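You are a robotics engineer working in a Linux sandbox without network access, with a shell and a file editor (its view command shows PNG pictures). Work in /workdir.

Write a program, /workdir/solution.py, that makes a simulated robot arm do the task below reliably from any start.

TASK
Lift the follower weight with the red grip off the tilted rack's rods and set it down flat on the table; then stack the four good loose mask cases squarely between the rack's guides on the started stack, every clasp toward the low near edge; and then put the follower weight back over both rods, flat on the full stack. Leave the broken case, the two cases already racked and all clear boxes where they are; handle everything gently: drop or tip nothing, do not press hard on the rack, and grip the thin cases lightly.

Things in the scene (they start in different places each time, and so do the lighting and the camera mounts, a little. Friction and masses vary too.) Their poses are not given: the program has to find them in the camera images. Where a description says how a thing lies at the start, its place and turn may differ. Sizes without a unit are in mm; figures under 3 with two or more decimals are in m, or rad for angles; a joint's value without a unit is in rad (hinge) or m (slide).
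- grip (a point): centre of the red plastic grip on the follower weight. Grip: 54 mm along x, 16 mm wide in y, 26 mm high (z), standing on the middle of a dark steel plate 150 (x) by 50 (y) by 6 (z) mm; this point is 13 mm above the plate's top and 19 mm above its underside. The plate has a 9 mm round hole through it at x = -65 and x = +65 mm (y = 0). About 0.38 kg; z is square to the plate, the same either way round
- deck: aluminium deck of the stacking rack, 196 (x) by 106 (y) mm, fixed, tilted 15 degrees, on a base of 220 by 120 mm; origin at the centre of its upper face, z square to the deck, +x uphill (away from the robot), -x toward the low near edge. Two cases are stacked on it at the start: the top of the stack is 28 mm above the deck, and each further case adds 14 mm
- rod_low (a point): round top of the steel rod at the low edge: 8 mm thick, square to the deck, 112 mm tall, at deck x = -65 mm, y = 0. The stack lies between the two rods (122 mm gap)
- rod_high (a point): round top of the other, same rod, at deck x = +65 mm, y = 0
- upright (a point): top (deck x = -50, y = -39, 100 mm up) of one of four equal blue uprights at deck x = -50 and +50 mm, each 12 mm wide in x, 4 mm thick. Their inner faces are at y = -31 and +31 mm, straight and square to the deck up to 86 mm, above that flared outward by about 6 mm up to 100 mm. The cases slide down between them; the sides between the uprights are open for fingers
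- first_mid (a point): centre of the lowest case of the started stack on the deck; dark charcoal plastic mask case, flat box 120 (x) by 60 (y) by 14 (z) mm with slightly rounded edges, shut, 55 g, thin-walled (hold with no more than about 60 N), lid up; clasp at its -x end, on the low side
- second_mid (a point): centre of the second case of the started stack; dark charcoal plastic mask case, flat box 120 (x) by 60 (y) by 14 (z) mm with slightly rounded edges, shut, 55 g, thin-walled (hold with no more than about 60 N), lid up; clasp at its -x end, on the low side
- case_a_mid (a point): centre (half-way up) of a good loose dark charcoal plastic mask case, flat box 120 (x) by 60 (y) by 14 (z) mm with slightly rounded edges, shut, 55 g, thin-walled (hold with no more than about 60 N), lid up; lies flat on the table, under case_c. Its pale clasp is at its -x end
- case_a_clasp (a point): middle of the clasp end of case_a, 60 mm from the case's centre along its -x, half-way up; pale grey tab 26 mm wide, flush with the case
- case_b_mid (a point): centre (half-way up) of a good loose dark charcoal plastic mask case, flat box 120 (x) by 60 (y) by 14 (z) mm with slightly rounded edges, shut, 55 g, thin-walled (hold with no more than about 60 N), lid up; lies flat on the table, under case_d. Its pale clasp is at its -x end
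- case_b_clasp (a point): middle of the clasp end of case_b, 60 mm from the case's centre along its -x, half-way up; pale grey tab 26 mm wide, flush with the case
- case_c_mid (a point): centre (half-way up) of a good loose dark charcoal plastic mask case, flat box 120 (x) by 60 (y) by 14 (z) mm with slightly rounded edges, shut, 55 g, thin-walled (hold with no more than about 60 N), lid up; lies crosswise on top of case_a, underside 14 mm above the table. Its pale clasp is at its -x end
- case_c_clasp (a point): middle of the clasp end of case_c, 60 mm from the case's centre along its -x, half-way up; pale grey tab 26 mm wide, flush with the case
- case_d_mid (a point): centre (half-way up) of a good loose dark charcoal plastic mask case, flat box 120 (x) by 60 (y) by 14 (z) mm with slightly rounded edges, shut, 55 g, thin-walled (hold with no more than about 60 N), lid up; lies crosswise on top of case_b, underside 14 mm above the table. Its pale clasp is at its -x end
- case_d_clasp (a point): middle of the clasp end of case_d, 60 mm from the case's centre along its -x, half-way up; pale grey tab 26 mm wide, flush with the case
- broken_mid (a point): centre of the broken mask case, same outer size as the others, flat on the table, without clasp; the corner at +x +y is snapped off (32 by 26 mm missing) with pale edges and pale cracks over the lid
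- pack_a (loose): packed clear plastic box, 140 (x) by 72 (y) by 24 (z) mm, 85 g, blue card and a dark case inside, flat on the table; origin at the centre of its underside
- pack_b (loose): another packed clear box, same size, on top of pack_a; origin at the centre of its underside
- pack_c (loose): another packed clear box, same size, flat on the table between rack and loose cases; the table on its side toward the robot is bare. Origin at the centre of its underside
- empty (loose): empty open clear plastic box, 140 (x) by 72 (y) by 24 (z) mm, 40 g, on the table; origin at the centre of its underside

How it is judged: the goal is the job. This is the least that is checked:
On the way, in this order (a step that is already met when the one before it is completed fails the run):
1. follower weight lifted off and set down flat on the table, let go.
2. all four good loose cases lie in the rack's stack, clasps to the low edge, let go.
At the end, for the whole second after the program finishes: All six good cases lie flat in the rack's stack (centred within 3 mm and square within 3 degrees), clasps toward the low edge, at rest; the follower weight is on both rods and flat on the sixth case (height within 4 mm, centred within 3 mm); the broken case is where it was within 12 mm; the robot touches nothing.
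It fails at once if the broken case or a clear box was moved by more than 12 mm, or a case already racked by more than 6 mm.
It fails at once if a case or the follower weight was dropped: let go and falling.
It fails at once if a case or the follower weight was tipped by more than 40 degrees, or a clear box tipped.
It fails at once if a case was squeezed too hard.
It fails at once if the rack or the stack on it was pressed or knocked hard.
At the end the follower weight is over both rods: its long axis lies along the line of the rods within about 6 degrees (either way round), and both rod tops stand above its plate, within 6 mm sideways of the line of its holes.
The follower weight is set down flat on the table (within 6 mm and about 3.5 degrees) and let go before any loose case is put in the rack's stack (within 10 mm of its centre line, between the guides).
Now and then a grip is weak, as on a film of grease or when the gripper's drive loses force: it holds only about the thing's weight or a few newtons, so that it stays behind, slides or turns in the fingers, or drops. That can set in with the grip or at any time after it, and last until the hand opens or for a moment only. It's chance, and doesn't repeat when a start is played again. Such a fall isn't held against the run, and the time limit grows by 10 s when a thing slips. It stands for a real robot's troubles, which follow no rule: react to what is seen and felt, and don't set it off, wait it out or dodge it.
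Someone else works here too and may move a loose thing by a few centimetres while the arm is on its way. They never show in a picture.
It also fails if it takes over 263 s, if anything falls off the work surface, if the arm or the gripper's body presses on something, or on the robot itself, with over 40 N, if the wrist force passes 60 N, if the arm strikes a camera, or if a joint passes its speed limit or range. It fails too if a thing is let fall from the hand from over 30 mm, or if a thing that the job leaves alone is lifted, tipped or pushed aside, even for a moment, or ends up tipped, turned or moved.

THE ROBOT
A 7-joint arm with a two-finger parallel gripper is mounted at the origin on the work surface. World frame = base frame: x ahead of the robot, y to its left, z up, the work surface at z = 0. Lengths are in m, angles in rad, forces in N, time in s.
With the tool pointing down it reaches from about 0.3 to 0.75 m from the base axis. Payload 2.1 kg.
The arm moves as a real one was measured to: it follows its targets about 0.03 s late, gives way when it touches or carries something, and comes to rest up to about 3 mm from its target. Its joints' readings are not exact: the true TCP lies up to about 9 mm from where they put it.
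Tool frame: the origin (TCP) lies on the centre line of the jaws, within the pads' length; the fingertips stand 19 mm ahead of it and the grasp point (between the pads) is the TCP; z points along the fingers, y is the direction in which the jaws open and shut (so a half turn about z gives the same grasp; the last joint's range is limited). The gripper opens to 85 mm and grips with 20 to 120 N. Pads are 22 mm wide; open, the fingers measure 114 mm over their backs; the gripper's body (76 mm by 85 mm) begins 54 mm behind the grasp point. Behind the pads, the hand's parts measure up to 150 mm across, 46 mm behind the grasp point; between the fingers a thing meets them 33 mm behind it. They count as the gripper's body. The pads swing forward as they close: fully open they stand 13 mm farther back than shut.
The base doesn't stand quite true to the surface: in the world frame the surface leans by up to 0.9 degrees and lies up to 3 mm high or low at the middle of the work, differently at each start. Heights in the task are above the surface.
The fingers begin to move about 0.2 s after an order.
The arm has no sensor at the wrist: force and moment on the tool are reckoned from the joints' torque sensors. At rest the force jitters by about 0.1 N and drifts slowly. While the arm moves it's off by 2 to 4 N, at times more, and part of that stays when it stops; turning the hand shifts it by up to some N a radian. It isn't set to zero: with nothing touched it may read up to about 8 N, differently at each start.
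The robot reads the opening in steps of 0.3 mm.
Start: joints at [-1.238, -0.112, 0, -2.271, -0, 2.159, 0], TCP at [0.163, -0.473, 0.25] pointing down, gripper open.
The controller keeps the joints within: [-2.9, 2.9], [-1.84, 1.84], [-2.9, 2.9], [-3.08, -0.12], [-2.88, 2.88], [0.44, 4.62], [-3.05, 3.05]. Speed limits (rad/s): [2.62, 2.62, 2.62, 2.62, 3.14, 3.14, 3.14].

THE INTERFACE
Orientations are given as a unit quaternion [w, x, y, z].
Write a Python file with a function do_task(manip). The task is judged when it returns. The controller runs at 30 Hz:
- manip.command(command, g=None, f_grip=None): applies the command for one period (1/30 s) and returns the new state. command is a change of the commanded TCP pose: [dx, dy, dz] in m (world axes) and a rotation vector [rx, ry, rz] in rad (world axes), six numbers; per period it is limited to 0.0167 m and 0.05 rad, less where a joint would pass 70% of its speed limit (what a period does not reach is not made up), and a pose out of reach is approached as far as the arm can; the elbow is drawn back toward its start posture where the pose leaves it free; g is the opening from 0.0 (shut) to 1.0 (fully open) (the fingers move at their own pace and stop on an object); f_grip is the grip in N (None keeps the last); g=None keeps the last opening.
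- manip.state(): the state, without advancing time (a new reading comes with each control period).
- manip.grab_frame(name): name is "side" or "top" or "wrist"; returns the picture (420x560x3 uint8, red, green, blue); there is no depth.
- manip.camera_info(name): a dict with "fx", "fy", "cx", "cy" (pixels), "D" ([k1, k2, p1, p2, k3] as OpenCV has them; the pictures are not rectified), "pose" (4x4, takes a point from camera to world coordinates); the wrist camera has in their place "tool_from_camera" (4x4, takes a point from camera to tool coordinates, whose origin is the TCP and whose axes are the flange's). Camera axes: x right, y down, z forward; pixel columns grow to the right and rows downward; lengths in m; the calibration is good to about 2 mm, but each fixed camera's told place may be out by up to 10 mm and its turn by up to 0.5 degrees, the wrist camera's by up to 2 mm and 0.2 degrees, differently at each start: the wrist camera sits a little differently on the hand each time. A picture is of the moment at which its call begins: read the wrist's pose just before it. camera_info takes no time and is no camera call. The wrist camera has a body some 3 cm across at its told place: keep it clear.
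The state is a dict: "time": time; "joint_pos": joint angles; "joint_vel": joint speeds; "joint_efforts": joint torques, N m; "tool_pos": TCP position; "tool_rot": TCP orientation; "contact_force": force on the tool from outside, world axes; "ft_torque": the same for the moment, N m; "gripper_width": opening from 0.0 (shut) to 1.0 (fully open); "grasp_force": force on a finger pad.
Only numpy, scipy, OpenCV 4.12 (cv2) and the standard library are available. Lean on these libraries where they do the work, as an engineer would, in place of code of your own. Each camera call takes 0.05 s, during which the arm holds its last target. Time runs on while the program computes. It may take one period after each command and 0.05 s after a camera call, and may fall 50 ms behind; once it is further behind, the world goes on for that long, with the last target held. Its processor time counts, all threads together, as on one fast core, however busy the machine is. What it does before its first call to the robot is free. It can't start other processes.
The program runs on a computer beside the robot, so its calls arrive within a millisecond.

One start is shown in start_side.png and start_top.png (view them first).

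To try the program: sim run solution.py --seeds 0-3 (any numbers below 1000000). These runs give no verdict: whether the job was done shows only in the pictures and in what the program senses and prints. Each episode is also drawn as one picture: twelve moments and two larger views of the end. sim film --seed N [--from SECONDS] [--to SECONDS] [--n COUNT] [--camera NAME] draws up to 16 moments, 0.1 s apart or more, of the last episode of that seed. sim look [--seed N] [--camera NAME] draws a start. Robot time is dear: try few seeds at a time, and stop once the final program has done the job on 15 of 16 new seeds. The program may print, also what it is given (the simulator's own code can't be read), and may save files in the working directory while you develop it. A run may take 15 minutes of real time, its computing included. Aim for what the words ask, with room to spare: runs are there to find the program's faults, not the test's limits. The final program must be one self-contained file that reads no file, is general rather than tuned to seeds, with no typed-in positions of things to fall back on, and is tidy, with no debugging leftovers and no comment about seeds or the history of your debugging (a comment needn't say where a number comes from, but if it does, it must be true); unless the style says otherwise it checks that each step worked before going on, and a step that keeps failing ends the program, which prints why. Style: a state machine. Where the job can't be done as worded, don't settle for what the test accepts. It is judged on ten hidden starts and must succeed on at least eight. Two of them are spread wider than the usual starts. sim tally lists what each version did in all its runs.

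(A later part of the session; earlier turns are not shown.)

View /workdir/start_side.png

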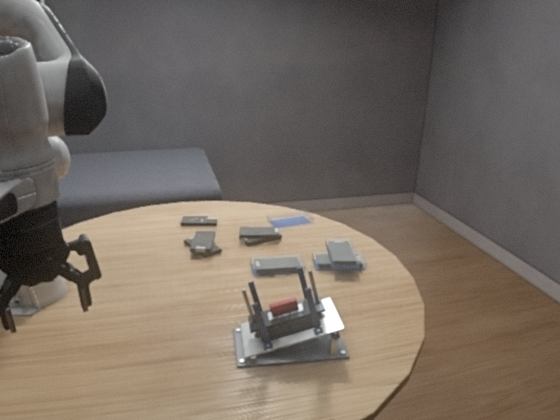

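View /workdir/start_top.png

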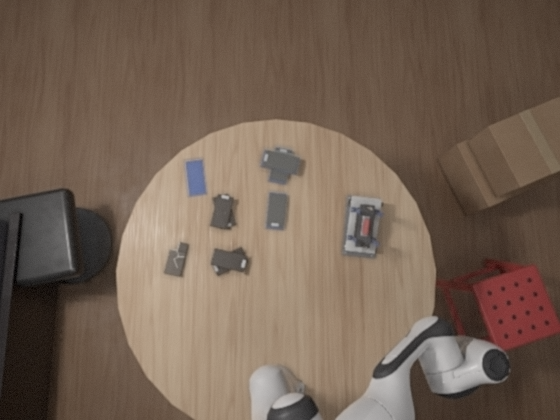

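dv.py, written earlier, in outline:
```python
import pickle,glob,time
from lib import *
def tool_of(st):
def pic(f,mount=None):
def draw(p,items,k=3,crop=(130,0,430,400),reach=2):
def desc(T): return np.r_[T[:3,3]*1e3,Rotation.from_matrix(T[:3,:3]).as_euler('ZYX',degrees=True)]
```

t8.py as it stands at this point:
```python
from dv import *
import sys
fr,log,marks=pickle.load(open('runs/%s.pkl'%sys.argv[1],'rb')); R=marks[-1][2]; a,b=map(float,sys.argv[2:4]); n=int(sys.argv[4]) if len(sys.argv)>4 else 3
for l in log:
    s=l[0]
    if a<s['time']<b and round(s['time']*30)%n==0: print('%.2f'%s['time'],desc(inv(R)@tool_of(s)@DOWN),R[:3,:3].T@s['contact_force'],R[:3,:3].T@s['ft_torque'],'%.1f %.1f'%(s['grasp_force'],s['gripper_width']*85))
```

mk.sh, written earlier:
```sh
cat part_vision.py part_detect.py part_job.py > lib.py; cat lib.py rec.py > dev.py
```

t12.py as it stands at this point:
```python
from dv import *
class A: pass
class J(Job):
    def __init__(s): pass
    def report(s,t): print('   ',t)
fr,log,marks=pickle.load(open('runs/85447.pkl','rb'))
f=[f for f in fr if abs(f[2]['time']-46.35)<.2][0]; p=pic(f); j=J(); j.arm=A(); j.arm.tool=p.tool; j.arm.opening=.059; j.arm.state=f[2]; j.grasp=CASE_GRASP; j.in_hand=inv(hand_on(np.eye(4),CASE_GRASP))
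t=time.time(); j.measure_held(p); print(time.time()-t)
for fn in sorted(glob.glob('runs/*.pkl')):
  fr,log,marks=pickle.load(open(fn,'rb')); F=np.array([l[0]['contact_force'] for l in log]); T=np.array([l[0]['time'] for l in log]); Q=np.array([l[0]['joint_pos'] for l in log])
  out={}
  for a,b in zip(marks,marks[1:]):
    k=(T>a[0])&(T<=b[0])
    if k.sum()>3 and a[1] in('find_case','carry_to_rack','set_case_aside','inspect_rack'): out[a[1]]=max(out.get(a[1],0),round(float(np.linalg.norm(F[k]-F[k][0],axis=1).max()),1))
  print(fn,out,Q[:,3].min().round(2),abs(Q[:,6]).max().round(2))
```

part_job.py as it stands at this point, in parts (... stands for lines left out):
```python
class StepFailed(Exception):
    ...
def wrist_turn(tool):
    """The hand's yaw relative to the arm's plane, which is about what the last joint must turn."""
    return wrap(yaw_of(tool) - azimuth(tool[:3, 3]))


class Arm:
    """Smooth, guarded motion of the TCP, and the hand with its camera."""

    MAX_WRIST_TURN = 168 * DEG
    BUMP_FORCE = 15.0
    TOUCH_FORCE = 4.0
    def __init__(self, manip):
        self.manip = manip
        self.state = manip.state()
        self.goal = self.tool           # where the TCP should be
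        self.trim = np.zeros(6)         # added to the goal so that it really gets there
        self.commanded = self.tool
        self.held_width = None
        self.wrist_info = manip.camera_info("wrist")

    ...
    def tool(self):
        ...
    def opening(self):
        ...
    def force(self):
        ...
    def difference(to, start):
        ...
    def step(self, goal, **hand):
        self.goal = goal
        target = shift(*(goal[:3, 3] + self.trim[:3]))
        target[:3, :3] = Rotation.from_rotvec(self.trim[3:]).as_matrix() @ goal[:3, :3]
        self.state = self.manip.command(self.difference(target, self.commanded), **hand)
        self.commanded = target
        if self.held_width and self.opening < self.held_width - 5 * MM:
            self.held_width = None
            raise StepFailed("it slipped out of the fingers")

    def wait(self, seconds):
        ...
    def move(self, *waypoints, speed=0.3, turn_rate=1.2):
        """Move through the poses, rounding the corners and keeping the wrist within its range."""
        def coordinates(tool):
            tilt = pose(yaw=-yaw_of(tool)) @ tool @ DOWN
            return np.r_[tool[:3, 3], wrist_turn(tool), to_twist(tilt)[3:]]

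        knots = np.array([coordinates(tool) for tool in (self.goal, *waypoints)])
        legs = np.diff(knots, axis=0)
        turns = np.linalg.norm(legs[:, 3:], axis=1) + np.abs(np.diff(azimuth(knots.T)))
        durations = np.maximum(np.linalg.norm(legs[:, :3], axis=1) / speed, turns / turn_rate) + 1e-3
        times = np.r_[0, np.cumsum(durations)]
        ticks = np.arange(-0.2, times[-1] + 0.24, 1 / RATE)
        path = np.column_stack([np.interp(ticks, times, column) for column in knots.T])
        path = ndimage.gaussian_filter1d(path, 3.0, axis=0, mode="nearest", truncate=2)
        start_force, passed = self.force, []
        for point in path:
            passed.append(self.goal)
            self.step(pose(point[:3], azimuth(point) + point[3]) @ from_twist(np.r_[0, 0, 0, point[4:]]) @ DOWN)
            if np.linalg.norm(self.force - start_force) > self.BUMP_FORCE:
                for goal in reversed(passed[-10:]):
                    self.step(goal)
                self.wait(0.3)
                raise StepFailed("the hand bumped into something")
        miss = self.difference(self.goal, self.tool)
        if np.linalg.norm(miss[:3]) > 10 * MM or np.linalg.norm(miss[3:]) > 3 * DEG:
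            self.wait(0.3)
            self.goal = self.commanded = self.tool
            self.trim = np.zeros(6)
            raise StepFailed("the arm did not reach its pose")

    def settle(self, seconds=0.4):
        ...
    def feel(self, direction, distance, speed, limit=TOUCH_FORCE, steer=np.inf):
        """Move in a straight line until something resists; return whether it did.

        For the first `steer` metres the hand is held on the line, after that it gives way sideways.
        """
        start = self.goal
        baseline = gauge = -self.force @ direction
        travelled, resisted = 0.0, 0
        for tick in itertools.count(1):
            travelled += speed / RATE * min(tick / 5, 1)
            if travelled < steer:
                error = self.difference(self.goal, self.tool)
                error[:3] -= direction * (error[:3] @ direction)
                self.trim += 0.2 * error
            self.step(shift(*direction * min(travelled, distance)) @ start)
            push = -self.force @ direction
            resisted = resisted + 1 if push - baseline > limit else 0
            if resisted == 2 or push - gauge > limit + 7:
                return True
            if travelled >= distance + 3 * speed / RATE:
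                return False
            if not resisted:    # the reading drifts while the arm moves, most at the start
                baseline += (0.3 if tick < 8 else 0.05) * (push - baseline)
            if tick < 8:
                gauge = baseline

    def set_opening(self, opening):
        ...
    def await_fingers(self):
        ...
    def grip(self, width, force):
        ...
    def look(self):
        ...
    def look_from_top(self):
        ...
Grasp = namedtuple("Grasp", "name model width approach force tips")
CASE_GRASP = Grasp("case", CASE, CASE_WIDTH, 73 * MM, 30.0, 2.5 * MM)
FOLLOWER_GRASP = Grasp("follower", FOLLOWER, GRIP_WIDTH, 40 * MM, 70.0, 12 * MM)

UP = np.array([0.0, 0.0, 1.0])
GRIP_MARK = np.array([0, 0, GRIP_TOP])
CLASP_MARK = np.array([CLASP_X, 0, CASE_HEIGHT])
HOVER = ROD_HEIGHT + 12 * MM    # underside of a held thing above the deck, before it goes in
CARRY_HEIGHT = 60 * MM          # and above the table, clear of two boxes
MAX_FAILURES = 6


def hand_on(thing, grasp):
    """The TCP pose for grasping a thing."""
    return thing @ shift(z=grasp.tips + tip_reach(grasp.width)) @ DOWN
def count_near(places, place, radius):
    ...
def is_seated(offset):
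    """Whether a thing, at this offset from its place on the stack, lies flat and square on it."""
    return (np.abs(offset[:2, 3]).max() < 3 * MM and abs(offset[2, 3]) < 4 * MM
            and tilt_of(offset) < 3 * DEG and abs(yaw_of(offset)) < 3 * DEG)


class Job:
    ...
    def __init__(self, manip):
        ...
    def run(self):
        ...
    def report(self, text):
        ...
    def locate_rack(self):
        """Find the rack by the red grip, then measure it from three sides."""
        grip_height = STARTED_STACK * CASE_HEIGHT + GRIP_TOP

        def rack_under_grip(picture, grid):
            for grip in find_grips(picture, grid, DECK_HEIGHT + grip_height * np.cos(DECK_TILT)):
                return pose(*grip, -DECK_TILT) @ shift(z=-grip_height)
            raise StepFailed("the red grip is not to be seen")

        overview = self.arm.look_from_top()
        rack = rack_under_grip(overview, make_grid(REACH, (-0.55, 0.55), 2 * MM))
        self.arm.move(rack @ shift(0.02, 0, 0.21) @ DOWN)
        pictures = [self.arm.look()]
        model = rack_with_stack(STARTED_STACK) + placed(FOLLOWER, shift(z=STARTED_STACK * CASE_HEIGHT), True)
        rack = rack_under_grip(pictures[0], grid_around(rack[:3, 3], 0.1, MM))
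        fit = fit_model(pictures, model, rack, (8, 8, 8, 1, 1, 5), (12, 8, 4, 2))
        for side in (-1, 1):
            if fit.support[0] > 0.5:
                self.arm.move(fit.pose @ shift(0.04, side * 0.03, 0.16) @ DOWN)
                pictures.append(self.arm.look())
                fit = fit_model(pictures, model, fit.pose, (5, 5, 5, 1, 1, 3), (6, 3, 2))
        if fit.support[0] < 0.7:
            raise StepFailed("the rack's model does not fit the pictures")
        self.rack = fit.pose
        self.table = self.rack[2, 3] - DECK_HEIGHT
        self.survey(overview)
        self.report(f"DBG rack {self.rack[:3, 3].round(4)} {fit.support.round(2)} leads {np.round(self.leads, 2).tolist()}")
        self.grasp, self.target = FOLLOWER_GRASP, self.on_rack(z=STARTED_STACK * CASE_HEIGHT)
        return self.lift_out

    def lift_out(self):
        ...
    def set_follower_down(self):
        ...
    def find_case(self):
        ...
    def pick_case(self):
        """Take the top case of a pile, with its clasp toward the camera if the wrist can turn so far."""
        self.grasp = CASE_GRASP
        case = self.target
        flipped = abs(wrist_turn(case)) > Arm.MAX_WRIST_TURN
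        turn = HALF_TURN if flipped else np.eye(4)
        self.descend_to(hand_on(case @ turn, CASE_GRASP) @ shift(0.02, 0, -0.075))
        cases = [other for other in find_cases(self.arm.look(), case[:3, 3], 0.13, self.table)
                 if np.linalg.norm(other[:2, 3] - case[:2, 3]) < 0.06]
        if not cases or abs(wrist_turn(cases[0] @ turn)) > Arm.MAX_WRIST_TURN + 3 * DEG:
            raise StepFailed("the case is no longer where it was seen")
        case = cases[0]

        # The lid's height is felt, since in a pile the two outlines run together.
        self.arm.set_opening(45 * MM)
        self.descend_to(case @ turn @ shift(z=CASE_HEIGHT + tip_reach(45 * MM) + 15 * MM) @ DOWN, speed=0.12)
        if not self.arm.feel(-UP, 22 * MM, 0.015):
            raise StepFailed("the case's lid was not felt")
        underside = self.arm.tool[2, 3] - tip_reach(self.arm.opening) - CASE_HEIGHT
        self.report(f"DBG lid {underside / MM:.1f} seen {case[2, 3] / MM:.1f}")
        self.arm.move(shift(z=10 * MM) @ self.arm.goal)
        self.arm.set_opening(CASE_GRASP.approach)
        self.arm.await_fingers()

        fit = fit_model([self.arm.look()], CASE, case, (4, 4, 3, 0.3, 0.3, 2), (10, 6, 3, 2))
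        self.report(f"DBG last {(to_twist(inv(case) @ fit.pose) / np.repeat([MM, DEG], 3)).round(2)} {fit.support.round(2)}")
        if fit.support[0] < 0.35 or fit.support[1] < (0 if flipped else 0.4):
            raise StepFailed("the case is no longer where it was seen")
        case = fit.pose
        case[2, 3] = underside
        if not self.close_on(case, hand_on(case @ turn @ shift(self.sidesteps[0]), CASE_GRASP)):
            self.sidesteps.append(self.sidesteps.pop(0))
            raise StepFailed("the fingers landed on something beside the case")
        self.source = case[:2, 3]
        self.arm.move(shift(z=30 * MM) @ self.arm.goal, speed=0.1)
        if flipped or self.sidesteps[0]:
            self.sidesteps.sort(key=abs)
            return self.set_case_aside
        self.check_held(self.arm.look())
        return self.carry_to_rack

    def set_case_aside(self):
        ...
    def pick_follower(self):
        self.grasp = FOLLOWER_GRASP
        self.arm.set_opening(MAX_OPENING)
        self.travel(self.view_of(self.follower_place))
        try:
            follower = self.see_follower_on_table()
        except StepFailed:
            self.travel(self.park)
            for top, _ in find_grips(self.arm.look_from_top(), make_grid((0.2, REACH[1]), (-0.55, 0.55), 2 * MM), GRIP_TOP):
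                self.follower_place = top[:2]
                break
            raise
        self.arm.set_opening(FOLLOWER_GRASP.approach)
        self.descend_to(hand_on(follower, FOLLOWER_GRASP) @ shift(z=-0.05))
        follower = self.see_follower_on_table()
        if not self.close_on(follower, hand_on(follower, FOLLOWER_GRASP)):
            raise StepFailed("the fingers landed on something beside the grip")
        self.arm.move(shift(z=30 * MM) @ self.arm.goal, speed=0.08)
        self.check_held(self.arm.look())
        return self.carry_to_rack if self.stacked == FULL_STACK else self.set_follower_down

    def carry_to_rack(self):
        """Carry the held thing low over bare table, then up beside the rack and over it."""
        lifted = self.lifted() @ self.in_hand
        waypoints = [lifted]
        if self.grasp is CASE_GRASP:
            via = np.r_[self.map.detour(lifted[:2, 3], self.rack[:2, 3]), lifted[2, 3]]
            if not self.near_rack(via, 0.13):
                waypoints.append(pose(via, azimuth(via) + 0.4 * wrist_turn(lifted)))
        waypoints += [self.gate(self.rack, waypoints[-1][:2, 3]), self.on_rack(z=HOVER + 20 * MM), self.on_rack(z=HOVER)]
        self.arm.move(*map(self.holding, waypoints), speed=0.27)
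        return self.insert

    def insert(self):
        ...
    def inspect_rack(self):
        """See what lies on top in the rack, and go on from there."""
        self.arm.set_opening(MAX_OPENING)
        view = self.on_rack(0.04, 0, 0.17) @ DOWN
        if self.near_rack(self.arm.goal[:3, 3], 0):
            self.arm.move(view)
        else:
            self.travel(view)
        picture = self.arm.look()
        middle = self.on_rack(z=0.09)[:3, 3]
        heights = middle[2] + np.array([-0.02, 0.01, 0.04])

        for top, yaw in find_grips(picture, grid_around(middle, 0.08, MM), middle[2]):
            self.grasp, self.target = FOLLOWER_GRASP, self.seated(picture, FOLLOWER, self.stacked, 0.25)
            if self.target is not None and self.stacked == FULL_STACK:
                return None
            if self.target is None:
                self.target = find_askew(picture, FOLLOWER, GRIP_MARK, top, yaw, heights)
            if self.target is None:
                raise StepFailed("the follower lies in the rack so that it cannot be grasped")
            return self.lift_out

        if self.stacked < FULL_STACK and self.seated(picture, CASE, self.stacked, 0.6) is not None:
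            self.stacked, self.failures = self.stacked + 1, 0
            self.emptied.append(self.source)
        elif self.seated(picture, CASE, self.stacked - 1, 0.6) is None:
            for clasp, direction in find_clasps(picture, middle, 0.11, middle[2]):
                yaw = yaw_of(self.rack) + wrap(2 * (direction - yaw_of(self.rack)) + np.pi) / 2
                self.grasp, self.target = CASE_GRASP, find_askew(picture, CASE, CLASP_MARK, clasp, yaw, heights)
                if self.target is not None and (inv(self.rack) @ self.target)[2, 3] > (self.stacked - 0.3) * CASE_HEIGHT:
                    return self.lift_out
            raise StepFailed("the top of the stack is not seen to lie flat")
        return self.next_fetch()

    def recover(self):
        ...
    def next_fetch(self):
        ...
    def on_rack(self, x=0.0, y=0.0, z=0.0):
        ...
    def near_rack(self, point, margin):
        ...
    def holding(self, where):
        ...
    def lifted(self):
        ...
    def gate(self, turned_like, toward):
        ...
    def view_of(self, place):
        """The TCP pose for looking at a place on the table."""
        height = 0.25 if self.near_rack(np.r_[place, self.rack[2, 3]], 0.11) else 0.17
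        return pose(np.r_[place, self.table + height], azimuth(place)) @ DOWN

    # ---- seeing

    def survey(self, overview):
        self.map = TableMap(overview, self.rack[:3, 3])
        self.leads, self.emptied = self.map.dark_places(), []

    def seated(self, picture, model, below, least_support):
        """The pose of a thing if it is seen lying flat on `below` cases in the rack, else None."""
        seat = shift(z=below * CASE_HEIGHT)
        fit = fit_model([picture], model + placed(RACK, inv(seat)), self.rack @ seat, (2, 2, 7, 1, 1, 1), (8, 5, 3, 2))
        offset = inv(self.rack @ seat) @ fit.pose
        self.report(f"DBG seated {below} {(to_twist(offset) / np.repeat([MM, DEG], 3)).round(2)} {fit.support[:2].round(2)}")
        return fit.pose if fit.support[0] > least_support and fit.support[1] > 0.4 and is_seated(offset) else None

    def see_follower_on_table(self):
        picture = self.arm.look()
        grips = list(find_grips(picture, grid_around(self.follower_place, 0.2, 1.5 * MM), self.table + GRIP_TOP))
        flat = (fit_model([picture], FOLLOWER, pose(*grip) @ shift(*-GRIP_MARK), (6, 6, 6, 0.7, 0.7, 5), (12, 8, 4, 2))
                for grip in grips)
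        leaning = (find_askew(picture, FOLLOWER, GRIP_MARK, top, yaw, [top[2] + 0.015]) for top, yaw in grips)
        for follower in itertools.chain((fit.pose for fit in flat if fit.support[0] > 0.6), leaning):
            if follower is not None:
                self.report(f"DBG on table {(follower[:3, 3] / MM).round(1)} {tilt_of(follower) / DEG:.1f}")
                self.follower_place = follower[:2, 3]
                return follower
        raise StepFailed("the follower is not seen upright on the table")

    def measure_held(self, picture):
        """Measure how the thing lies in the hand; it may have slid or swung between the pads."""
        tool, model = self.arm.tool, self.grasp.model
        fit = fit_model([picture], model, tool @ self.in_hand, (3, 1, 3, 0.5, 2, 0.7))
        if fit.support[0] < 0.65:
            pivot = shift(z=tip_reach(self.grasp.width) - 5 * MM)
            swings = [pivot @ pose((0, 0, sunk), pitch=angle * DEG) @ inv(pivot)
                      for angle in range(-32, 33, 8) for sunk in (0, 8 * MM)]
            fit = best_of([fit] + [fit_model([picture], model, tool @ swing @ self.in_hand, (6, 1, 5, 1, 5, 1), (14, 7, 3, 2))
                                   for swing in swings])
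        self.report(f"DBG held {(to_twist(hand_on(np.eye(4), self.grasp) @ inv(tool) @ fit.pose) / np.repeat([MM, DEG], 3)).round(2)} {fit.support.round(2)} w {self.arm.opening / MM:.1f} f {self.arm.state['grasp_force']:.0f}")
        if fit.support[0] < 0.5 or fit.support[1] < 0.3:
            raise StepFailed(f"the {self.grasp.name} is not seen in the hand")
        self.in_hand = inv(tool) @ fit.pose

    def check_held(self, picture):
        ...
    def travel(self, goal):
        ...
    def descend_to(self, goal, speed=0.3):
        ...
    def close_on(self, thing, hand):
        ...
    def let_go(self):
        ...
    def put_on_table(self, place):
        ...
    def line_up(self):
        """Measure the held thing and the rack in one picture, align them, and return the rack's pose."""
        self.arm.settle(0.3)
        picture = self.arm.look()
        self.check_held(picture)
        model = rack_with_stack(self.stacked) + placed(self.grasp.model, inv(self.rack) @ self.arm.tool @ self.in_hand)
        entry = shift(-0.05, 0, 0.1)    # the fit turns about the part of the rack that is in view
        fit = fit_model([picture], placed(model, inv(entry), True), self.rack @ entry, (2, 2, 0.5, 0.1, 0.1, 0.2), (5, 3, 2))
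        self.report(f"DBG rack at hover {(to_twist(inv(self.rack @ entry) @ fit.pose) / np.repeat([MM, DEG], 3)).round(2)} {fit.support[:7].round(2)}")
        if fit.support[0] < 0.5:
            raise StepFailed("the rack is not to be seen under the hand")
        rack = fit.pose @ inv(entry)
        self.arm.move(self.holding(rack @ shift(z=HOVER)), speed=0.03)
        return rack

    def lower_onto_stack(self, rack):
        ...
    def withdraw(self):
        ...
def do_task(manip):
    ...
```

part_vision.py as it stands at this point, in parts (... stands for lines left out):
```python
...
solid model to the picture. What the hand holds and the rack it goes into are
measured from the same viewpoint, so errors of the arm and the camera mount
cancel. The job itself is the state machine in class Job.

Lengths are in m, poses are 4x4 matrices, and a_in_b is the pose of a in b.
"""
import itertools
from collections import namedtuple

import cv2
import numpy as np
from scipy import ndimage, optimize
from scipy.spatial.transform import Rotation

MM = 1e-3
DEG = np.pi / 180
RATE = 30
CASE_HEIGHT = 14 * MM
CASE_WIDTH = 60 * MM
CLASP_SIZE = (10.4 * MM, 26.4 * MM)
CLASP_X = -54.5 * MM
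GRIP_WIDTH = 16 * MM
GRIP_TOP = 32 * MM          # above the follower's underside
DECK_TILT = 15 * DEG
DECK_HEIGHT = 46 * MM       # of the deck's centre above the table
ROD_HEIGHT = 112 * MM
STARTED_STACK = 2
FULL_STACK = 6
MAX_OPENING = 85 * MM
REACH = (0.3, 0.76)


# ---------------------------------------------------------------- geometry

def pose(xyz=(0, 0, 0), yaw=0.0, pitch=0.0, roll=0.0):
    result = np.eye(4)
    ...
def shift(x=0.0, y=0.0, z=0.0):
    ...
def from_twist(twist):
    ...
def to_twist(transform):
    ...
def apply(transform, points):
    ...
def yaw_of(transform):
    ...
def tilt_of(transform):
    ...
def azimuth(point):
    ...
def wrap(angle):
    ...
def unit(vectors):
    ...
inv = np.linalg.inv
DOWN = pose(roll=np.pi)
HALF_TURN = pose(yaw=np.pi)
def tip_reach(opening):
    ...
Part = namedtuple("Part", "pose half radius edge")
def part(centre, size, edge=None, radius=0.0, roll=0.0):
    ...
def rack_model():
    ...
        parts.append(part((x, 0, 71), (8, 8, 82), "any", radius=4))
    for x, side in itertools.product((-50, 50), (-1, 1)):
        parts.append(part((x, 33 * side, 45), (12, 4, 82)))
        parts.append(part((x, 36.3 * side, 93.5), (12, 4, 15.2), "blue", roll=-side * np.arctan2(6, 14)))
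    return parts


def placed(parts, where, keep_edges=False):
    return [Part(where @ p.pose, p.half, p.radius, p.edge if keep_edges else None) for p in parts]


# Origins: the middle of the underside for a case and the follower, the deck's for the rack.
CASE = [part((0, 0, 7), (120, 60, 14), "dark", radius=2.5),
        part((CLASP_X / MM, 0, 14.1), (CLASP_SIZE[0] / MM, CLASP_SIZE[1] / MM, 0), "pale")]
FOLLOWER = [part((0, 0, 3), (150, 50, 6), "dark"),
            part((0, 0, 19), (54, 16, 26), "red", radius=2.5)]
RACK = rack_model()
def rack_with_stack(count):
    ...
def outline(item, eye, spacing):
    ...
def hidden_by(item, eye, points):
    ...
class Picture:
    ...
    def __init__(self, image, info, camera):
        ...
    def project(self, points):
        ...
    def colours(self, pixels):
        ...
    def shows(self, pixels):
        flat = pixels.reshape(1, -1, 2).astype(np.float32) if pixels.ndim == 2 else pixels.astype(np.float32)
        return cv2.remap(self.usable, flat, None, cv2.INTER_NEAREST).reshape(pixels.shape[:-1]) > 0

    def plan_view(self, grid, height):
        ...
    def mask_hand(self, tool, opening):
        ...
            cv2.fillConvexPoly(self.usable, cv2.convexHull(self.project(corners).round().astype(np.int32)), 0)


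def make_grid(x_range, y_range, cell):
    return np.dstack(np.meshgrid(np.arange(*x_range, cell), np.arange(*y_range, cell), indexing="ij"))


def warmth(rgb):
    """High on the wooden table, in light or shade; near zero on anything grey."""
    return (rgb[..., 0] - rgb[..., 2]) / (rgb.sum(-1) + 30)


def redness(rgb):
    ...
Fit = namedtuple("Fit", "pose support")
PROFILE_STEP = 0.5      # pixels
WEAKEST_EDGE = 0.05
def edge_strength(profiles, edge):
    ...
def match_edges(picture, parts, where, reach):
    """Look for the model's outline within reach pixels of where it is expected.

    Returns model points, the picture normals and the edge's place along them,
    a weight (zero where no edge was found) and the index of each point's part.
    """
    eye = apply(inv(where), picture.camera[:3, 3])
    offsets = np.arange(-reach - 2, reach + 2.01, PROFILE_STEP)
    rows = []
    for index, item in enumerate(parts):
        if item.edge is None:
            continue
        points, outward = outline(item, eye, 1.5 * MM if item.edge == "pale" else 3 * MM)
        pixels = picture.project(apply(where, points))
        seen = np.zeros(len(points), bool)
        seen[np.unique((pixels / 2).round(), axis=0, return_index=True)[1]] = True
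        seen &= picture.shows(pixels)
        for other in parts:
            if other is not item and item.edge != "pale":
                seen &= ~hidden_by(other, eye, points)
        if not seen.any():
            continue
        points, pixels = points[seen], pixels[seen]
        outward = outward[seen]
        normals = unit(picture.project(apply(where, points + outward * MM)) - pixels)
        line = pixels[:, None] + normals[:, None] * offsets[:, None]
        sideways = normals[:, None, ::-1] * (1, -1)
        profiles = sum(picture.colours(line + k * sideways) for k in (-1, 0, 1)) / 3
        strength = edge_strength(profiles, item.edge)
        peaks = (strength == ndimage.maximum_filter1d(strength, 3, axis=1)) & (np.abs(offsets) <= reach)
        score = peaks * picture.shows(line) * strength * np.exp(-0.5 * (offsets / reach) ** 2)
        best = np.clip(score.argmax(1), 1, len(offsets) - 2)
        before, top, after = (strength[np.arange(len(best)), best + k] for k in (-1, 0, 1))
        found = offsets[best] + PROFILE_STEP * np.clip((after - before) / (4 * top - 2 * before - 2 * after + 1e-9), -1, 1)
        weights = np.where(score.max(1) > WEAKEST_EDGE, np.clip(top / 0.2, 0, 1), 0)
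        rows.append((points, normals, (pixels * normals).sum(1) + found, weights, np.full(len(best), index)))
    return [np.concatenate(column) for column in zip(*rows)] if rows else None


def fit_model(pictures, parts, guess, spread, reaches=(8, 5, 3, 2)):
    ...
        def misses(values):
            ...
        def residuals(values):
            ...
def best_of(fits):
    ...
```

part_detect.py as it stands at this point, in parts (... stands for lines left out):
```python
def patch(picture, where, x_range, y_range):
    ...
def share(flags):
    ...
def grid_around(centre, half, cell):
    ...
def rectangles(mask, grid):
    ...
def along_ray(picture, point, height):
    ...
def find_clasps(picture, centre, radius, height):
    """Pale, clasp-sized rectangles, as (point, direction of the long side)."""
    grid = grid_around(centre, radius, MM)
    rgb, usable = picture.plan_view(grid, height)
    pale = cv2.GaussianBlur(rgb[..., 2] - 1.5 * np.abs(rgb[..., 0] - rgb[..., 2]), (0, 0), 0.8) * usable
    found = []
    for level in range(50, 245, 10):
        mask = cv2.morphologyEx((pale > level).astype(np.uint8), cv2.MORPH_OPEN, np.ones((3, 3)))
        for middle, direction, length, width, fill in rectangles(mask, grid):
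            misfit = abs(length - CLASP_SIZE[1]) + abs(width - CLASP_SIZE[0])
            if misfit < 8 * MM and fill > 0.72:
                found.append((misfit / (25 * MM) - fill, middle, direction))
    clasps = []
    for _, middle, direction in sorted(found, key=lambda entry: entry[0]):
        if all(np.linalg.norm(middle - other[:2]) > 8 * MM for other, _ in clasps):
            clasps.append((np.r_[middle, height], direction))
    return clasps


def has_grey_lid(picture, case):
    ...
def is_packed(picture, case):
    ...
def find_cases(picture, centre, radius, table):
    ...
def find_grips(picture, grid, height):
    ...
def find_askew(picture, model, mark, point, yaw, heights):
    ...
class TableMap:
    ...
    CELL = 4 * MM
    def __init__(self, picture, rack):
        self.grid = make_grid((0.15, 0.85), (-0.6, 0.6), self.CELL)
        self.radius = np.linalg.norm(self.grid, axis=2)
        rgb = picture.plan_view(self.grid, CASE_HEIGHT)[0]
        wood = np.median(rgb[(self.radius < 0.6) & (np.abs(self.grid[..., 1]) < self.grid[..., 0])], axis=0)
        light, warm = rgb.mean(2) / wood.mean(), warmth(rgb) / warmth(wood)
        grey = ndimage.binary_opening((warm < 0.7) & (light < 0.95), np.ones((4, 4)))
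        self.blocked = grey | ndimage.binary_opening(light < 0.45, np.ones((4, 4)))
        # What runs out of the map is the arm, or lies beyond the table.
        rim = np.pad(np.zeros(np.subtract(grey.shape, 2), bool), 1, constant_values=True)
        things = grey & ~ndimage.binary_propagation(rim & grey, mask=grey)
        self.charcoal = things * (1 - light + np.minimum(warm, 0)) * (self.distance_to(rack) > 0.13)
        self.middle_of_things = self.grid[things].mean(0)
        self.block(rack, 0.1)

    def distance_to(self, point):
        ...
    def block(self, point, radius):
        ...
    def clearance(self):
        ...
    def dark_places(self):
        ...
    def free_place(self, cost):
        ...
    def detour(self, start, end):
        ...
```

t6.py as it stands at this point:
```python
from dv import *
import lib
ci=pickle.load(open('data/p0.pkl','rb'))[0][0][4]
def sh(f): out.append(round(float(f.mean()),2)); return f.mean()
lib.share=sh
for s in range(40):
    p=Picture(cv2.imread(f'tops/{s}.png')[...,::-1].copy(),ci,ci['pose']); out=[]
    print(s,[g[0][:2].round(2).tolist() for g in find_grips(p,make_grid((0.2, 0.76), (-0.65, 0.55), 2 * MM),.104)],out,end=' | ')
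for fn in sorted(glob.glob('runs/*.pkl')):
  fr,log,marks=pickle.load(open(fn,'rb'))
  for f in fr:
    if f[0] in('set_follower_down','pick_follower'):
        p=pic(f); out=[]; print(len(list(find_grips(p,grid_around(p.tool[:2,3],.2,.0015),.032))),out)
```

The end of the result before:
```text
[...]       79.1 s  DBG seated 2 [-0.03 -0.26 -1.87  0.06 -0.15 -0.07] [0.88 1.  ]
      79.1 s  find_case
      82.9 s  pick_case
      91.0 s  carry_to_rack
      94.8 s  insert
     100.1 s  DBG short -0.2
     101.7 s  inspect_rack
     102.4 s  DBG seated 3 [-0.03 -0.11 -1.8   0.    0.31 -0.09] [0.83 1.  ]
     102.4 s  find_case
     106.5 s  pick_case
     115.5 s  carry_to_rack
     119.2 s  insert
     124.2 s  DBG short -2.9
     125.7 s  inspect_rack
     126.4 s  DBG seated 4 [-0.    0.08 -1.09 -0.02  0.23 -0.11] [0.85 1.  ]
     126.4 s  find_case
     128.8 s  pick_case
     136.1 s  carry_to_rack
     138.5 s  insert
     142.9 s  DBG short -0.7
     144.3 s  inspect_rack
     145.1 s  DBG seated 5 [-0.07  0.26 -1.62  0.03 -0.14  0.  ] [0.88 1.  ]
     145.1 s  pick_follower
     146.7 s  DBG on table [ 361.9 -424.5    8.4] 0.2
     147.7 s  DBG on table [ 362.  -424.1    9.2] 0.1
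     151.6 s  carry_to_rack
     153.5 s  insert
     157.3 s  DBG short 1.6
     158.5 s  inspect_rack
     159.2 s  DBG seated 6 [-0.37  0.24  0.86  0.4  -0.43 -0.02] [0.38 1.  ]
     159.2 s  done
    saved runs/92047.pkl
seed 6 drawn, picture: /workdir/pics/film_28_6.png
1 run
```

```bash
cd /workdir; python3 - <<'E'
from dv import *
fr,log,marks=pickle.load(open('runs/85447.pkl','rb'))
for l in log:
    s=l[0]
    if 71<s['time']<77 and round(s['time']*30)%5==0: print('%.2f'%s['time'],desc(tool_of(s)@DOWN),s['joint_pos'],s['contact_force'])
J=np.array([l[0]['joint_vel'] for l in log]);i=np.unravel_index((abs(J)/[2.62,2.62,2.62,2.62,3.14,3.14,3.14]).argmax(),J.shape);print(i,log[i[0]][0]['time'])
print([(round(l[0]['time'],1),round(l[0]['grasp_force'])) for l in log if 141<l[0]['time']<148][::6])
E
grep -E "DBG (held|last|lid|cases)" o1.txt | sed -n '5,40p'; python3 t8.py 92047 122.8 124.6 4
```

```text
71.33 [481.24 139.11 169.24  16.37  -0.42  -0.46] [ 0.01  0.01  0.28 -2.37 -0.01  2.38  0.01] [-1.04  0.95 -4.18]
71.50 [481.56 137.82 169.21  14.5   -0.42  -0.45] [ 0.02  0.01  0.26 -2.37 -0.01  2.38  0.04] [-0.41  0.67 -4.09]
71.67 [479.97 136.78 166.22   6.16  -0.14  -0.4 ] [ 0.04  0.01  0.24 -2.37 -0.01  2.38  0.18] [ 0.18  0.76 -2.17]
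71.83 [479.29 135.92 159.77  -5.22  -0.08  -0.27] [ 0.05  0.02  0.23 -2.37 -0.01  2.4   0.38] [-0.   -2.   -2.39]
72.00 [478.34 134.95 154.15 -16.67  -0.03  -0.22] [ 0.07  0.03  0.21 -2.38 -0.01  2.41  0.58] [-0.07 -0.12 -2.18]
72.17 [477.46 133.91 148.49 -28.12   0.03  -0.2 ] [ 0.08  0.04  0.19 -2.39 -0.01  2.42  0.78] [-0.89 -0.51 -0.75]
72.33 [476.67 132.81 142.6  -39.55   0.07  -0.18] [ 0.1   0.05  0.17 -2.39 -0.01  2.44  0.97] [ 1.61 -1.91 -2.91]
72.50 [475.78 131.85 136.95 -51.01   0.14  -0.14] [ 0.11  0.06  0.16 -2.4  -0.01  2.45  1.17] [ 0.75  0.12 -4.19]
72.67 [474.89 130.85 131.14 -62.46   0.24  -0.13] [ 0.13  0.06  0.14 -2.41 -0.01  2.47  1.36] [ 0.14  0.16 -5.08]
72.83 [474.02 129.88 125.41 -73.92   0.33  -0.12] [ 0.14  0.07  0.12 -2.42 -0.01  2.49  1.56] [ 0.5  -0.33 -3.8 ]
73.00 [473.12 128.92 119.66 -85.37   0.43  -0.14] [ 0.16  0.08  0.11 -2.42 -0.    2.5   1.75] [ 0.36 -1.59 -3.02]
73.17 [472.22 127.94 113.9  -96.82   0.51  -0.18] [ 0.17  0.09  0.09 -2.43  0.    2.52  1.95] [-0.26 -1.6  -2.7 ]
73.33 [ 471.3   126.93  108.12 -108.28    0.59   -0.25] [ 0.19  0.1   0.07 -2.44  0.01  2.54  2.14] [-0.74 -1.84 -3.8 ]
73.50 [ 470.38  125.96  102.36 -119.73    0.66   -0.32] [ 0.2   0.11  0.06 -2.45  0.01  2.56  2.34] [-1.35 -1.66 -2.95]
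73.67 [ 469.47  125.05   96.71 -130.59    0.69   -0.38] [ 0.22  0.12  0.04 -2.45  0.01  2.58  2.52] [-0.16  0.19 -4.4 ]
73.83 [ 468.86  124.98   93.14 -136.37    0.7    -0.35] [ 0.23  0.13  0.03 -2.46  0.01  2.59  2.62] [-0.76 -1.07 -2.67]
74.00 [ 468.88  125.     92.94 -136.99    0.71   -0.33] [ 0.23  0.13  0.03 -2.46  0.01  2.59  2.64] [-0.38 -1.2  -1.65]
74.18 [ 468.93  124.92   92.97 -137.      0.71   -0.32] [ 0.23  0.13  0.02 -2.46  0.01  2.59  2.64] [-0.61 -1.08 -1.05]
74.32 [ 468.87  125.02   92.83 -136.99    0.71   -0.32] [ 0.23  0.13  0.02 -2.46  0.01  2.59  2.64] [-0.76  0.14 -0.85]
74.35 [ 468.88  125.15   92.48 -136.97    0.71   -0.32] [ 0.23  0.13  0.02 -2.46  0.01  2.59  2.64] [-0.83 -0.15 -0.25]
74.65 [ 473.82  132.1    66.23 -136.97    0.7    -0.4 ] [ 0.24  0.21  0.02 -2.44  0.01  2.65  2.65] [-1.39 -2.12 -4.15]
74.68 [ 474.89  133.19   62.07 -136.98    0.7    -0.41] [ 0.25  0.22  0.02 -2.43  0.01  2.66  2.65] [-1.44 -2.1  -3.42]
74.82 [ 478.28  136.7    49.61 -136.99    0.74   -0.44] [ 0.25  0.26  0.02 -2.41  0.01  2.69  2.65] [-0.84 -1.28 -5.7 ]
75.18 [ 479.06  138.41   46.02 -137.2     0.4    -0.1 ] [ 0.26  0.28  0.02 -2.41  0.    2.69  2.67] [-1.07 -2.12 -3.83]
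75.32 [ 478.58  139.8    44.43 -137.26    0.07    0.01] [ 0.27  0.28  0.01 -2.4  -0.01  2.69  2.68] [-2.08 -1.8  -3.8 ]
75.35 [ 478.77  139.57   43.78 -137.28    0.02   -0.01] [ 0.27  0.28  0.01 -2.4  -0.01  2.69  2.68] [-1.93 -0.9  -3.13]
75.65 [ 479.43  138.83   39.51 -137.26   -0.04    0.06] [ 0.27  0.29  0.01 -2.4  -0.01  2.69  2.68] [-1.54 -1.13 -1.85]
75.68 [ 479.34  138.93   39.   -137.25   -0.04    0.06] [ 0.27  0.3   0.01 -2.4  -0.01  2.7   2.68] [-0.86 -2.53 -2.44]
75.82 [ 479.21  138.96   36.82 -137.24   -0.03    0.06] [ 0.27  0.3   0.01 -2.4  -0.01  2.7   2.68] [-0.98 -3.52 -2.63]
76.18 [ 479.42  138.95   34.75 -137.25    0.05    0.09] [ 0.27  0.31  0.01 -2.4  -0.01  2.71  2.68] [-1.39 -2.05 -2.99]
76.32 [ 480.75  139.1    38.43 -137.27    0.25    0.21] [ 0.27  0.3   0.01 -2.4  -0.01  2.7   2.68] [-1.74 -1.35 -4.92]
76.35 [ 480.74  139.1    39.33 -137.27    0.23    0.2 ] [ 0.27  0.3   0.01 -2.4  -0.01  2.7   2.68] [-0.99 -0.85 -4.18]
76.65 [ 479.49  138.68   34.51 -137.28    0.06    0.11] [ 0.27  0.31  0.01 -2.4  -0.01  2.71  2.68] [-3.23 -2.64  1.17]
76.68 [ 479.47  138.7    34.5  -137.27    0.06    0.11] [ 0.27  0.31  0.01 -2.4  -0.01  2.71  2.68] [-1.96 -1.89 -1.1 ]
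76.82 [ 479.5   138.68   34.52 -137.28    0.06    0.11] [ 0.27  0.31  0.01 -2.4  -0.01  2.71  2.68] [-2.36 -1.59 -1.13]
(np.int64(1307), np.int64(2)) 45.4583
[(141.0, 0), (141.2, 0), (141.4, 0), (141.6, 0), (141.8, 34), (142.0, 34), (142.2, 34), (142.4, 34), (142.6, 34), (142.8, 34), (143.1, 34), (143.3, 34), (143.5, 34), (143.7, 34), (143.9, 34), (144.1, 34), (144.3, 34), (144.5, 34), (144.7, 34), (144.9, 34), (145.1, 37), (145.3, 37), (145.5, 37), (145.7, 37), (145.9, 37), (146.1, 37), (146.3, 37), (146.5, 37), (146.7, 37), (146.9, 37), (147.1, 37), (147.3, 37), (147.5, 37), (147.7, 37), (147.9, 37)]
      26.4 s  DBG held [-0.67 -0.19 -3.19  0.12 -0.03  0.01] [0.98 1.  ] w 58.9 f 34
      29.3 s  DBG held [  2.86  -1.16 -16.75   0.2   -8.38   1.46] [0.32 0.28] w 64.9 f 0
      38.9 s  DBG held [-2.12 -0.34  3.77 -0.71 47.81  0.26] [0.91 1.  ] w 59.2 f 34
      46.6 s  DBG cases [[372.6, -104.8, -4.4, 74.9]]
      50.9 s  DBG lid 0.3 seen -2.6
      52.1 s  DBG last [-0.01 -1.45  0.22  0.01 -0.01 -0.15] [0.83 1.  ]
      55.0 s  DBG held [-0.18 -0.14 -2.88 -0.01  0.03 -0.1 ] [0.99 1.  ] w 58.9 f 34
      58.2 s  DBG held [-0.25 -0.24 -2.9  -0.05 -0.06 -0.16] [0.99 1.  ] w 58.9 f 34
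      67.2 s  DBG cases []
      68.8 s  DBG cases []
      71.1 s  DBG cases [[482.4, 139.6, 1.0, -137.3]]
      76.0 s  DBG lid 4.0 seen 0.7
      80.6 s  DBG cases [[483.2, 140.2, 1.3, -137.5]]
      85.5 s  DBG lid 4.1 seen 0.8
      90.0 s  DBG cases [[484.2, 140.5, 1.5, -137.7]]
      94.9 s  DBG lid 4.1 seen 0.8
      96.1 s  DBG last [-0.27  0.07  0.31 -0.04  0.35 -0.13] [0.98 1.  ]
      99.1 s  DBG held [ 0.58 -0.28 -3.05  0.04  0.64 -0.06] [1. 1.] w 58.9 f 34
     103.3 s  DBG held [ 0.6  -0.21 -2.7   0.07  0.26 -0.09] [0.97 1.  ] w 58.9 f 34
     109.2 s  DBG cases []
     111.4 s  DBG cases []
     112.7 s  DBG cases [[509.3, 357.9, 17.7, 97.3]]
     116.3 s  DBG lid 21.5 seen 19.3
     117.5 s  DBG last [ 0.8  -0.68  0.05 -0.    0.   -0.11] [0.93 1.  ]
     120.5 s  DBG held [-0.47 -0.21 -2.11 -0.    0.31 -0.22] [0.91 1.  ] w 58.9 f 34
     124.6 s  DBG held [-0.48 -0.24 -1.96  0.02  0.12 -0.25] [0.96 1.  ] w 58.9 f 34
     134.2 s  DBG cases [[502.6, 352.7, 3.5, -94.5]]
     138.7 s  DBG lid 7.6 seen 4.0
     139.9 s  DBG last [-0.22  0.4   0.32  0.07  0.29  0.25] [0.96 1.  ]
     142.9 s  DBG held [ 0.26 -0.19 -3.59  0.13  0.7  -0.03] [0.93 1.  ] w 58.9 f 34
     147.3 s  DBG held [-0.28 -0.16 -7.49  0.1   0.18 -0.21] [0.94 1.  ] w 58.5 f 37
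     153.6 s  DBG cases [[370.4, -96.2, -4.0, -14.8]]
     156.6 s  DBG lid 0.5 seen -2.3
     157.8 s  DBG last [ 1.15  0.12 -0.1  -0.02 -0.16 -0.26] [1. 1.]
     160.8 s  DBG held [-0.76 -0.17 -3.17  0.08  0.14 -0.02] [0.98 1.  ] w 58.9 f 34
     163.0 s  DBG held [ -5.04  -0.81 -16.78   0.28 -12.05   0.5 ] [0.18 0.87] w 64.9 f 0
122.81 [ 0.03  0.26 86.98  0.04 -0.35 -0.13] [-4.01  2.5   2.94] [-0.08  1.33 -0.92] 10.6 59.5
122.94 [ 0.04  0.28 82.26  0.05 -0.35 -0.13] [-4.87  3.38  3.55] [-0.01  1.54 -1.12] 10.6 59.5
123.08 [ 0.13  0.25 78.66  0.04 -0.37 -0.13] [-5.76  3.03  1.19] [ 0.12  1.48 -1.17] 10.6 59.5
123.21 [ 0.57  0.23 78.79  0.02 -0.42 -0.1 ] [-4.57  1.81  2.15] [-0.11  1.36 -0.84] 10.6 59.5
123.34 [ 0.41  0.4  78.51  0.   -0.39 -0.05] [-3.97  1.92  2.21] [-0.05  1.23 -0.72] 10.6 59.5
123.47 [ 0.03  0.54 76.87 -0.   -0.36 -0.02] [-4.01  1.35  2.06] [-0.16  1.25 -0.73] 10.6 59.5
123.61 [ 0.05  0.57 74.92 -0.02 -0.37 -0.01] [-3.97  2.26  1.96] [-0.01  1.24 -0.81] 10.6 59.5
123.74 [ 0.04  0.61 73.46 -0.01 -0.37  0.01] [-4.8   3.42  1.11] [ 0.31  1.28 -1.06] 10.6 59.5
123.88 [ 0.17  0.6  72.15 -0.01 -0.39  0.01] [-5.23  2.08  3.39] [-0.03  1.46 -0.89] 10.9 59.5
124.01 [ 0.36  0.59 71.24 -0.01 -0.41  0.01] [-5.83  1.96  2.36] [ 0.15  1.41 -1.02] 11.3 59.5
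124.14 [ 0.41  0.6  69.55 -0.01 -0.41  0.01] [-5.73  1.49  3.47] [-0.14  1.55 -0.96] 10.7 59.5
124.28 [ 0.49  0.55 69.26 -0.01 -0.43  0.  ] [-6.97  1.7   3.45] [-0.12  1.74 -1.13] 9.7 59.5
124.41 [ 0.5   0.58 69.25 -0.01 -0.43  0.  ] [-6.61  1.72  3.45] [-0.05  1.69 -1.12] 9.7 59.5
124.54 [ 0.39  0.55 69.12 -0.01 -0.41  0.  ] [-5.75  1.46  2.82] [-0.15  1.53 -0.96] 0.0 72.9
```

```bash
cd /workdir; python3 - <<'E'
s=open('part_job.py').read()
def rep(a,b):
    global s
    assert s.count(a)==1,a
    s=s.replace(a,b)
rep("BUMP_FORCE = 15.0","BUMP_FORCE = 17.0")
rep('''        self.held_width = None
        self.wrist_info''','''        self.held_width = None
        self.recent_forces = deque([self.force], maxlen=7)
        self.wrist_info''')
rep('''        self.commanded = target
''','''        self.commanded = target
        self.recent_forces.append(self.force)
''')
rep("start_force, passed = self.force, []","start_force, passed = np.median(self.recent_forces, axis=0), []")
rep("baseline = gauge = -self.force @ direction","baseline = gauge = -np.median(self.recent_forces, axis=0) @ direction")
rep("CARRY_HEIGHT = 60 * MM ","CARRY_HEIGHT = 72 * MM ")
rep("and abs(offset[2, 3]) < 4 * MM","and -5 * MM < offset[2, 3] < 4 * MM")
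rep('''        self.survey(overview)
''','''        self.survey(overview)
        self.follower_place = self.rack[:2, 3]
''')
rep('''        cases = [other for other in find_cases(self.arm.look(), case[:3, 3], 0.13, self.table)
                 if np.linalg.norm(other[:2, 3] - case[:2, 3]) < 0.06]
        if not cases or abs(wrist_turn(cases[0] @ turn)) > Arm.MAX_WRIST_TURN + 3 * DEG:
            raise StepFailed("the case is no longer where it was seen")
        case = cases[0]
''','''        case = self.see_top_case(case)
        if abs(wrist_turn(case @ turn)) > Arm.MAX_WRIST_TURN + 3 * DEG:
            raise StepFailed("the case has turned beyond the wrist's range")
''')
rep('''        self.arm.move(shift(z=10 * MM) @ self.arm.goal)
''','''        if underside - case[2, 3] > 11 * MM:
            raise StepFailed("something lies on the case")
        self.arm.move(shift(z=10 * MM) @ self.arm.goal)
''')
rep("self.arm.feel(-UP, 22 * MM, 0.015)","self.arm.feel(-UP, 24 * MM, 0.013)")
rep("tip_reach(45 * MM) + 15 * MM)","tip_reach(45 * MM) + 17 * MM)")
rep('''    def see_follower_on_table(self):''','''    def see_top_case(self, expected):
        """The highest case around where one is expected; it may have been moved meanwhile."""
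        picture = self.arm.look()
        cases = [case for case in find_cases(picture, expected[:3, 3], 0.13, self.table)
                 if np.linalg.norm(case[:2, 3] - expected[:2, 3]) < 0.06]
        if not cases or cases[0][2, 3] < expected[2, 3] - CASE_HEIGHT / 2:    # glare can hide a clasp
            fit = fit_model([picture], CASE, expected, (3, 3, 4, 0.3, 0.3, 2))
            if fit.support[0] > 0.55 and fit.support[1] > 0.2:
                return fit.pose
        if not cases:
            raise StepFailed("the case is no longer where it was seen")
        return cases[0]

    def see_follower_on_table(self):''')
rep('''        """The TCP pose for looking at a place on the table."""
        height = 0.25 if self.near_rack(np.r_[place, self.rack[2, 3]], 0.11) else 0.17
        return pose(np.r_[place, self.table + height], azimuth(place)) @ DOWN
''','''        """The TCP pose for looking at a place on the table; from another side after a failure."""
        place = unit(place) * np.clip(np.linalg.norm(place), 0.35, 0.7)
        height = 0.25 if self.near_rack(np.r_[place, self.rack[2, 3]], 0.11) else 0.17
        return pose(np.r_[place, self.table + height], azimuth(place) + (0, 0.6, -0.6)[self.failures % 3]) @ DOWN
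''')
rep('''            for top, _ in find_grips(self.arm.look_from_top(), make_grid((0.2, REACH[1]), (-0.55, 0.55), 2 * MM), GRIP_TOP):
                self.follower_place = top[:2]
                break
            raise
''','''            grips = find_grips(self.arm.look_from_top(), workspace(2 * MM), GRIP_TOP)
            self.follower_place = next((top[:2] for top, _ in grips), self.follower_place)
            raise
''')
rep("make_grid(REACH, (-0.55, 0.55), 2 * MM)","workspace(2 * MM)")
rep('''        return fit.pose if fit.support[0] > least_support and fit.support[1] > 0.4 and is_seated(offset) else None
''','''        if fit.support[0] < least_support or fit.support[1] < 0.4 or not is_seated(offset):
            return None
        self.report(f"  the {grasp.name} on {below} lies {np.hypot(*offset[:2, 3]) / MM:.1f} mm off centre, "
                    f"{abs(yaw_of(offset)) / DEG:.1f} deg off square, {tilt_of(offset) / DEG:.1f} deg off flat")
        return fit.pose
''')
rep("def seated(self, picture, model, below, least_support):","def seated(self, picture, grasp, below):")
rep('''        fit = fit_model([picture], model + placed(RACK, inv(seat)), self.rack @ seat, (2, 2, 7, 1, 1, 1), (8, 5, 3, 2))
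''','''        fit = fit_model([picture], grasp.model + placed(RACK, inv(seat)), self.rack @ seat, (2, 2, 7, 1, 1, 1))
        least_support = 0.6 if grasp is CASE_GRASP else 0.25    # the plate's sides are dark on dark
''')
rep("FOLLOWER, self.stacked, 0.25)","FOLLOWER_GRASP, self.stacked)")
rep("CASE, self.stacked, 0.6)","CASE_GRASP, self.stacked)")
rep("CASE, self.stacked - 1, 0.6)","CASE_GRASP, self.stacked - 1)")
rep('''        heights = middle[2] + np.array([-0.02, 0.01, 0.04])

        for top, yaw in find_grips(picture, grid_around(middle, 0.08, MM), middle[2]):
''','''        heights = middle[2] + np.array([-0.02, 0.01, 0.04])

        grip = next(find_grips(picture, grid_around(middle, 0.08, MM), middle[2]), None)
        if grip:
''')
rep("find_askew(picture, FOLLOWER, GRIP_MARK, top, yaw, heights)","find_askew(picture, FOLLOWER, GRIP_MARK, *grip, heights)")
rep('''            for grip in find_grips(picture, grid, DECK_HEIGHT + grip_height * np.cos(DECK_TILT)):
                return pose(*grip, -DECK_TILT) @ shift(z=-grip_height)
            raise StepFailed("the red grip is not to be seen")
''','''            grip = next(find_grips(picture, grid, DECK_HEIGHT + grip_height * np.cos(DECK_TILT)), None)
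            if not grip:
                raise StepFailed("the red grip is not to be seen")
            return pose(*grip, -DECK_TILT) @ shift(z=-grip_height)
''')
rep('''        waypoints += [self.gate(self.rack, waypoints[-1][:2, 3]), self.on_rack(z=HOVER + 20 * MM), self.on_rack(z=HOVER)]
''','''        waypoints.append(self.gate(self.rack, waypoints[-1][:2, 3]))
        waypoints += [self.on_rack(z=HOVER + 20 * MM), self.on_rack(z=HOVER)]
''')
rep('''            fit = best_of([fit] + [fit_model([picture], model, tool @ swing @ self.in_hand, (6, 1, 5, 1, 5, 1), (14, 7, 3, 2))
                                   for swing in swings])
''','''            fits = [fit_model([picture], model, tool @ swing @ self.in_hand, (6, 1, 5, 1, 5, 1), (14, 7, 3, 2))
                    for swing in swings]
            fit = best_of([fit, *fits])
''')
rep('''        fit = fit_model([picture], placed(model, inv(entry), True), self.rack @ entry, (2, 2, 0.5, 0.1, 0.1, 0.2), (5, 3, 2))
''','''        fit = fit_model([picture], placed(model, inv(entry), True), self.rack @ entry,
                        (2, 2, 0.5, 0.1, 0.1, 0.2), (5, 3, 2))
''')
open('part_job.py','w').write(s)
s=open('part_vision.py').read()
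rep("from collections import namedtuple","from collections import deque, namedtuple")
rep("REACH = (0.3, 0.76)","REACH = (0.3, 0.79)")
rep("# of the deck's centre above the table","# of the deck's centre above the table, roughly")
rep('''def warmth(rgb)''','''def workspace(cell):
    return make_grid((0.15, 0.85), (-0.6, 0.6), cell)


def warmth(rgb)''')
rep('''        found = offsets[best] + PROFILE_STEP * np.clip((after - before) / (4 * top - 2 * before - 2 * after + 1e-9), -1, 1)
''','''        vertex = (after - before) / (4 * top - 2 * before - 2 * after + 1e-9)
        found = offsets[best] + PROFILE_STEP * np.clip(vertex, -1, 1)
''')
rep('''        flat = pixels.reshape(1, -1, 2).astype(np.float32) if pixels.ndim == 2 else pixels.astype(np.float32)
        return cv2.remap(self.usable, flat, None, cv2.INTER_NEAREST).reshape(pixels.shape[:-1]) > 0
''','''        """Which pixels are inside the picture and not covered by the hand."""
        rows = pixels.reshape(len(pixels), -1, 2).astype(np.float32)
        return cv2.remap(self.usable, rows, None, cv2.INTER_NEAREST).reshape(pixels.shape[:-1]) > 0
''')
rep('''        seen = np.zeros(len(points), bool)
''','''        seen = np.zeros(len(points), bool)      # thinned out where an edge is foreshortened
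''')
rep('''        points, pixels = points[seen], pixels[seen]
        outward = outward[seen]
''','''        points, pixels, outward = points[seen], pixels[seen], outward[seen]
''')
rep('''def placed(parts, where, keep_edges=False):
''','''def placed(parts, where, keep_edges=False):
    """The parts moved to a pose; unless their edges are kept, they only hide others."""
''')
open('part_vision.py','w').write(s)
s=open('part_detect.py').read()
rep("make_grid((0.15, 0.85), (-0.6, 0.6), self.CELL)","workspace(self.CELL)")
rep("range(50, 245, 10)","range(40, 245, 10)")
open('part_detect.py','w').write(s)
E
cat >> mk.sh <<'E'
grep -v 'f"DBG' lib.py > solution.py
E
sh mk.sh; awk 'length>120{print FILENAME": "FNR}' solution.py; wc -l solution.py; python3 - <<'E'
from dv import *
ci=pickle.load(open('data/p0.pkl','rb'))[0][0][4]
for s in range(40):
    p=Picture(cv2.imread(f'tops/{s}.png')[...,::-1].copy(),ci,ci['pose'])
    g=[g[0][:2].round(2).tolist() for g in find_grips(p,workspace(.002),.104)]
    if len(g)!=1 or g[0][0]<.45: print(s,g)
print('ok')
E
sim run dev.py --seeds 100-103 > o.txt; grep -E "^seed|peaks|failed|giving|done|aside|Error|Trace|follower on" o.txt | grep -v drawn
```

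```text
solution.py: 954
1170 solution.py
ok
seed 100: ran (119.12 s, 1.27 s of it while the program computed)
  peaks (forces smoothed over 0.04 s; joint_speed as a share of its limit): {'wrist_N': 7.46, 'joint_speed': 0.45}
     117.6 s    the follower on 6 lies 0.4 mm off centre, 0.0 deg off square, 0.4 deg off flat
     117.6 s  done
seed 101: ran (120.72 s, 1.21 s of it while the program computed)
  peaks (forces smoothed over 0.04 s; joint_speed as a share of its limit): {'wrist_N': 6.9, 'joint_speed': 0.49}
     119.2 s    the follower on 6 lies 0.4 mm off centre, 0.0 deg off square, 0.4 deg off flat
     119.2 s  done
seed 102: ran (117.86 s, 1.31 s of it while the program computed)
  peaks (forces smoothed over 0.04 s; joint_speed as a share of its limit): {'wrist_N': 7.64, 'joint_speed': 0.4}
     116.3 s    the follower on 6 lies 0.3 mm off centre, 0.1 deg off square, 0.4 deg off flat
     116.3 s  done
seed 103: ran (122.02 s, 1.67 s of it while the program computed)
  peaks (forces smoothed over 0.04 s; joint_speed as a share of its limit): {'wrist_N': 7.41, 'joint_speed': 0.48}
     120.5 s    the follower on 6 lies 0.5 mm off centre, 0.0 deg off square, 0.4 deg off flat
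     120.5 s  done
```

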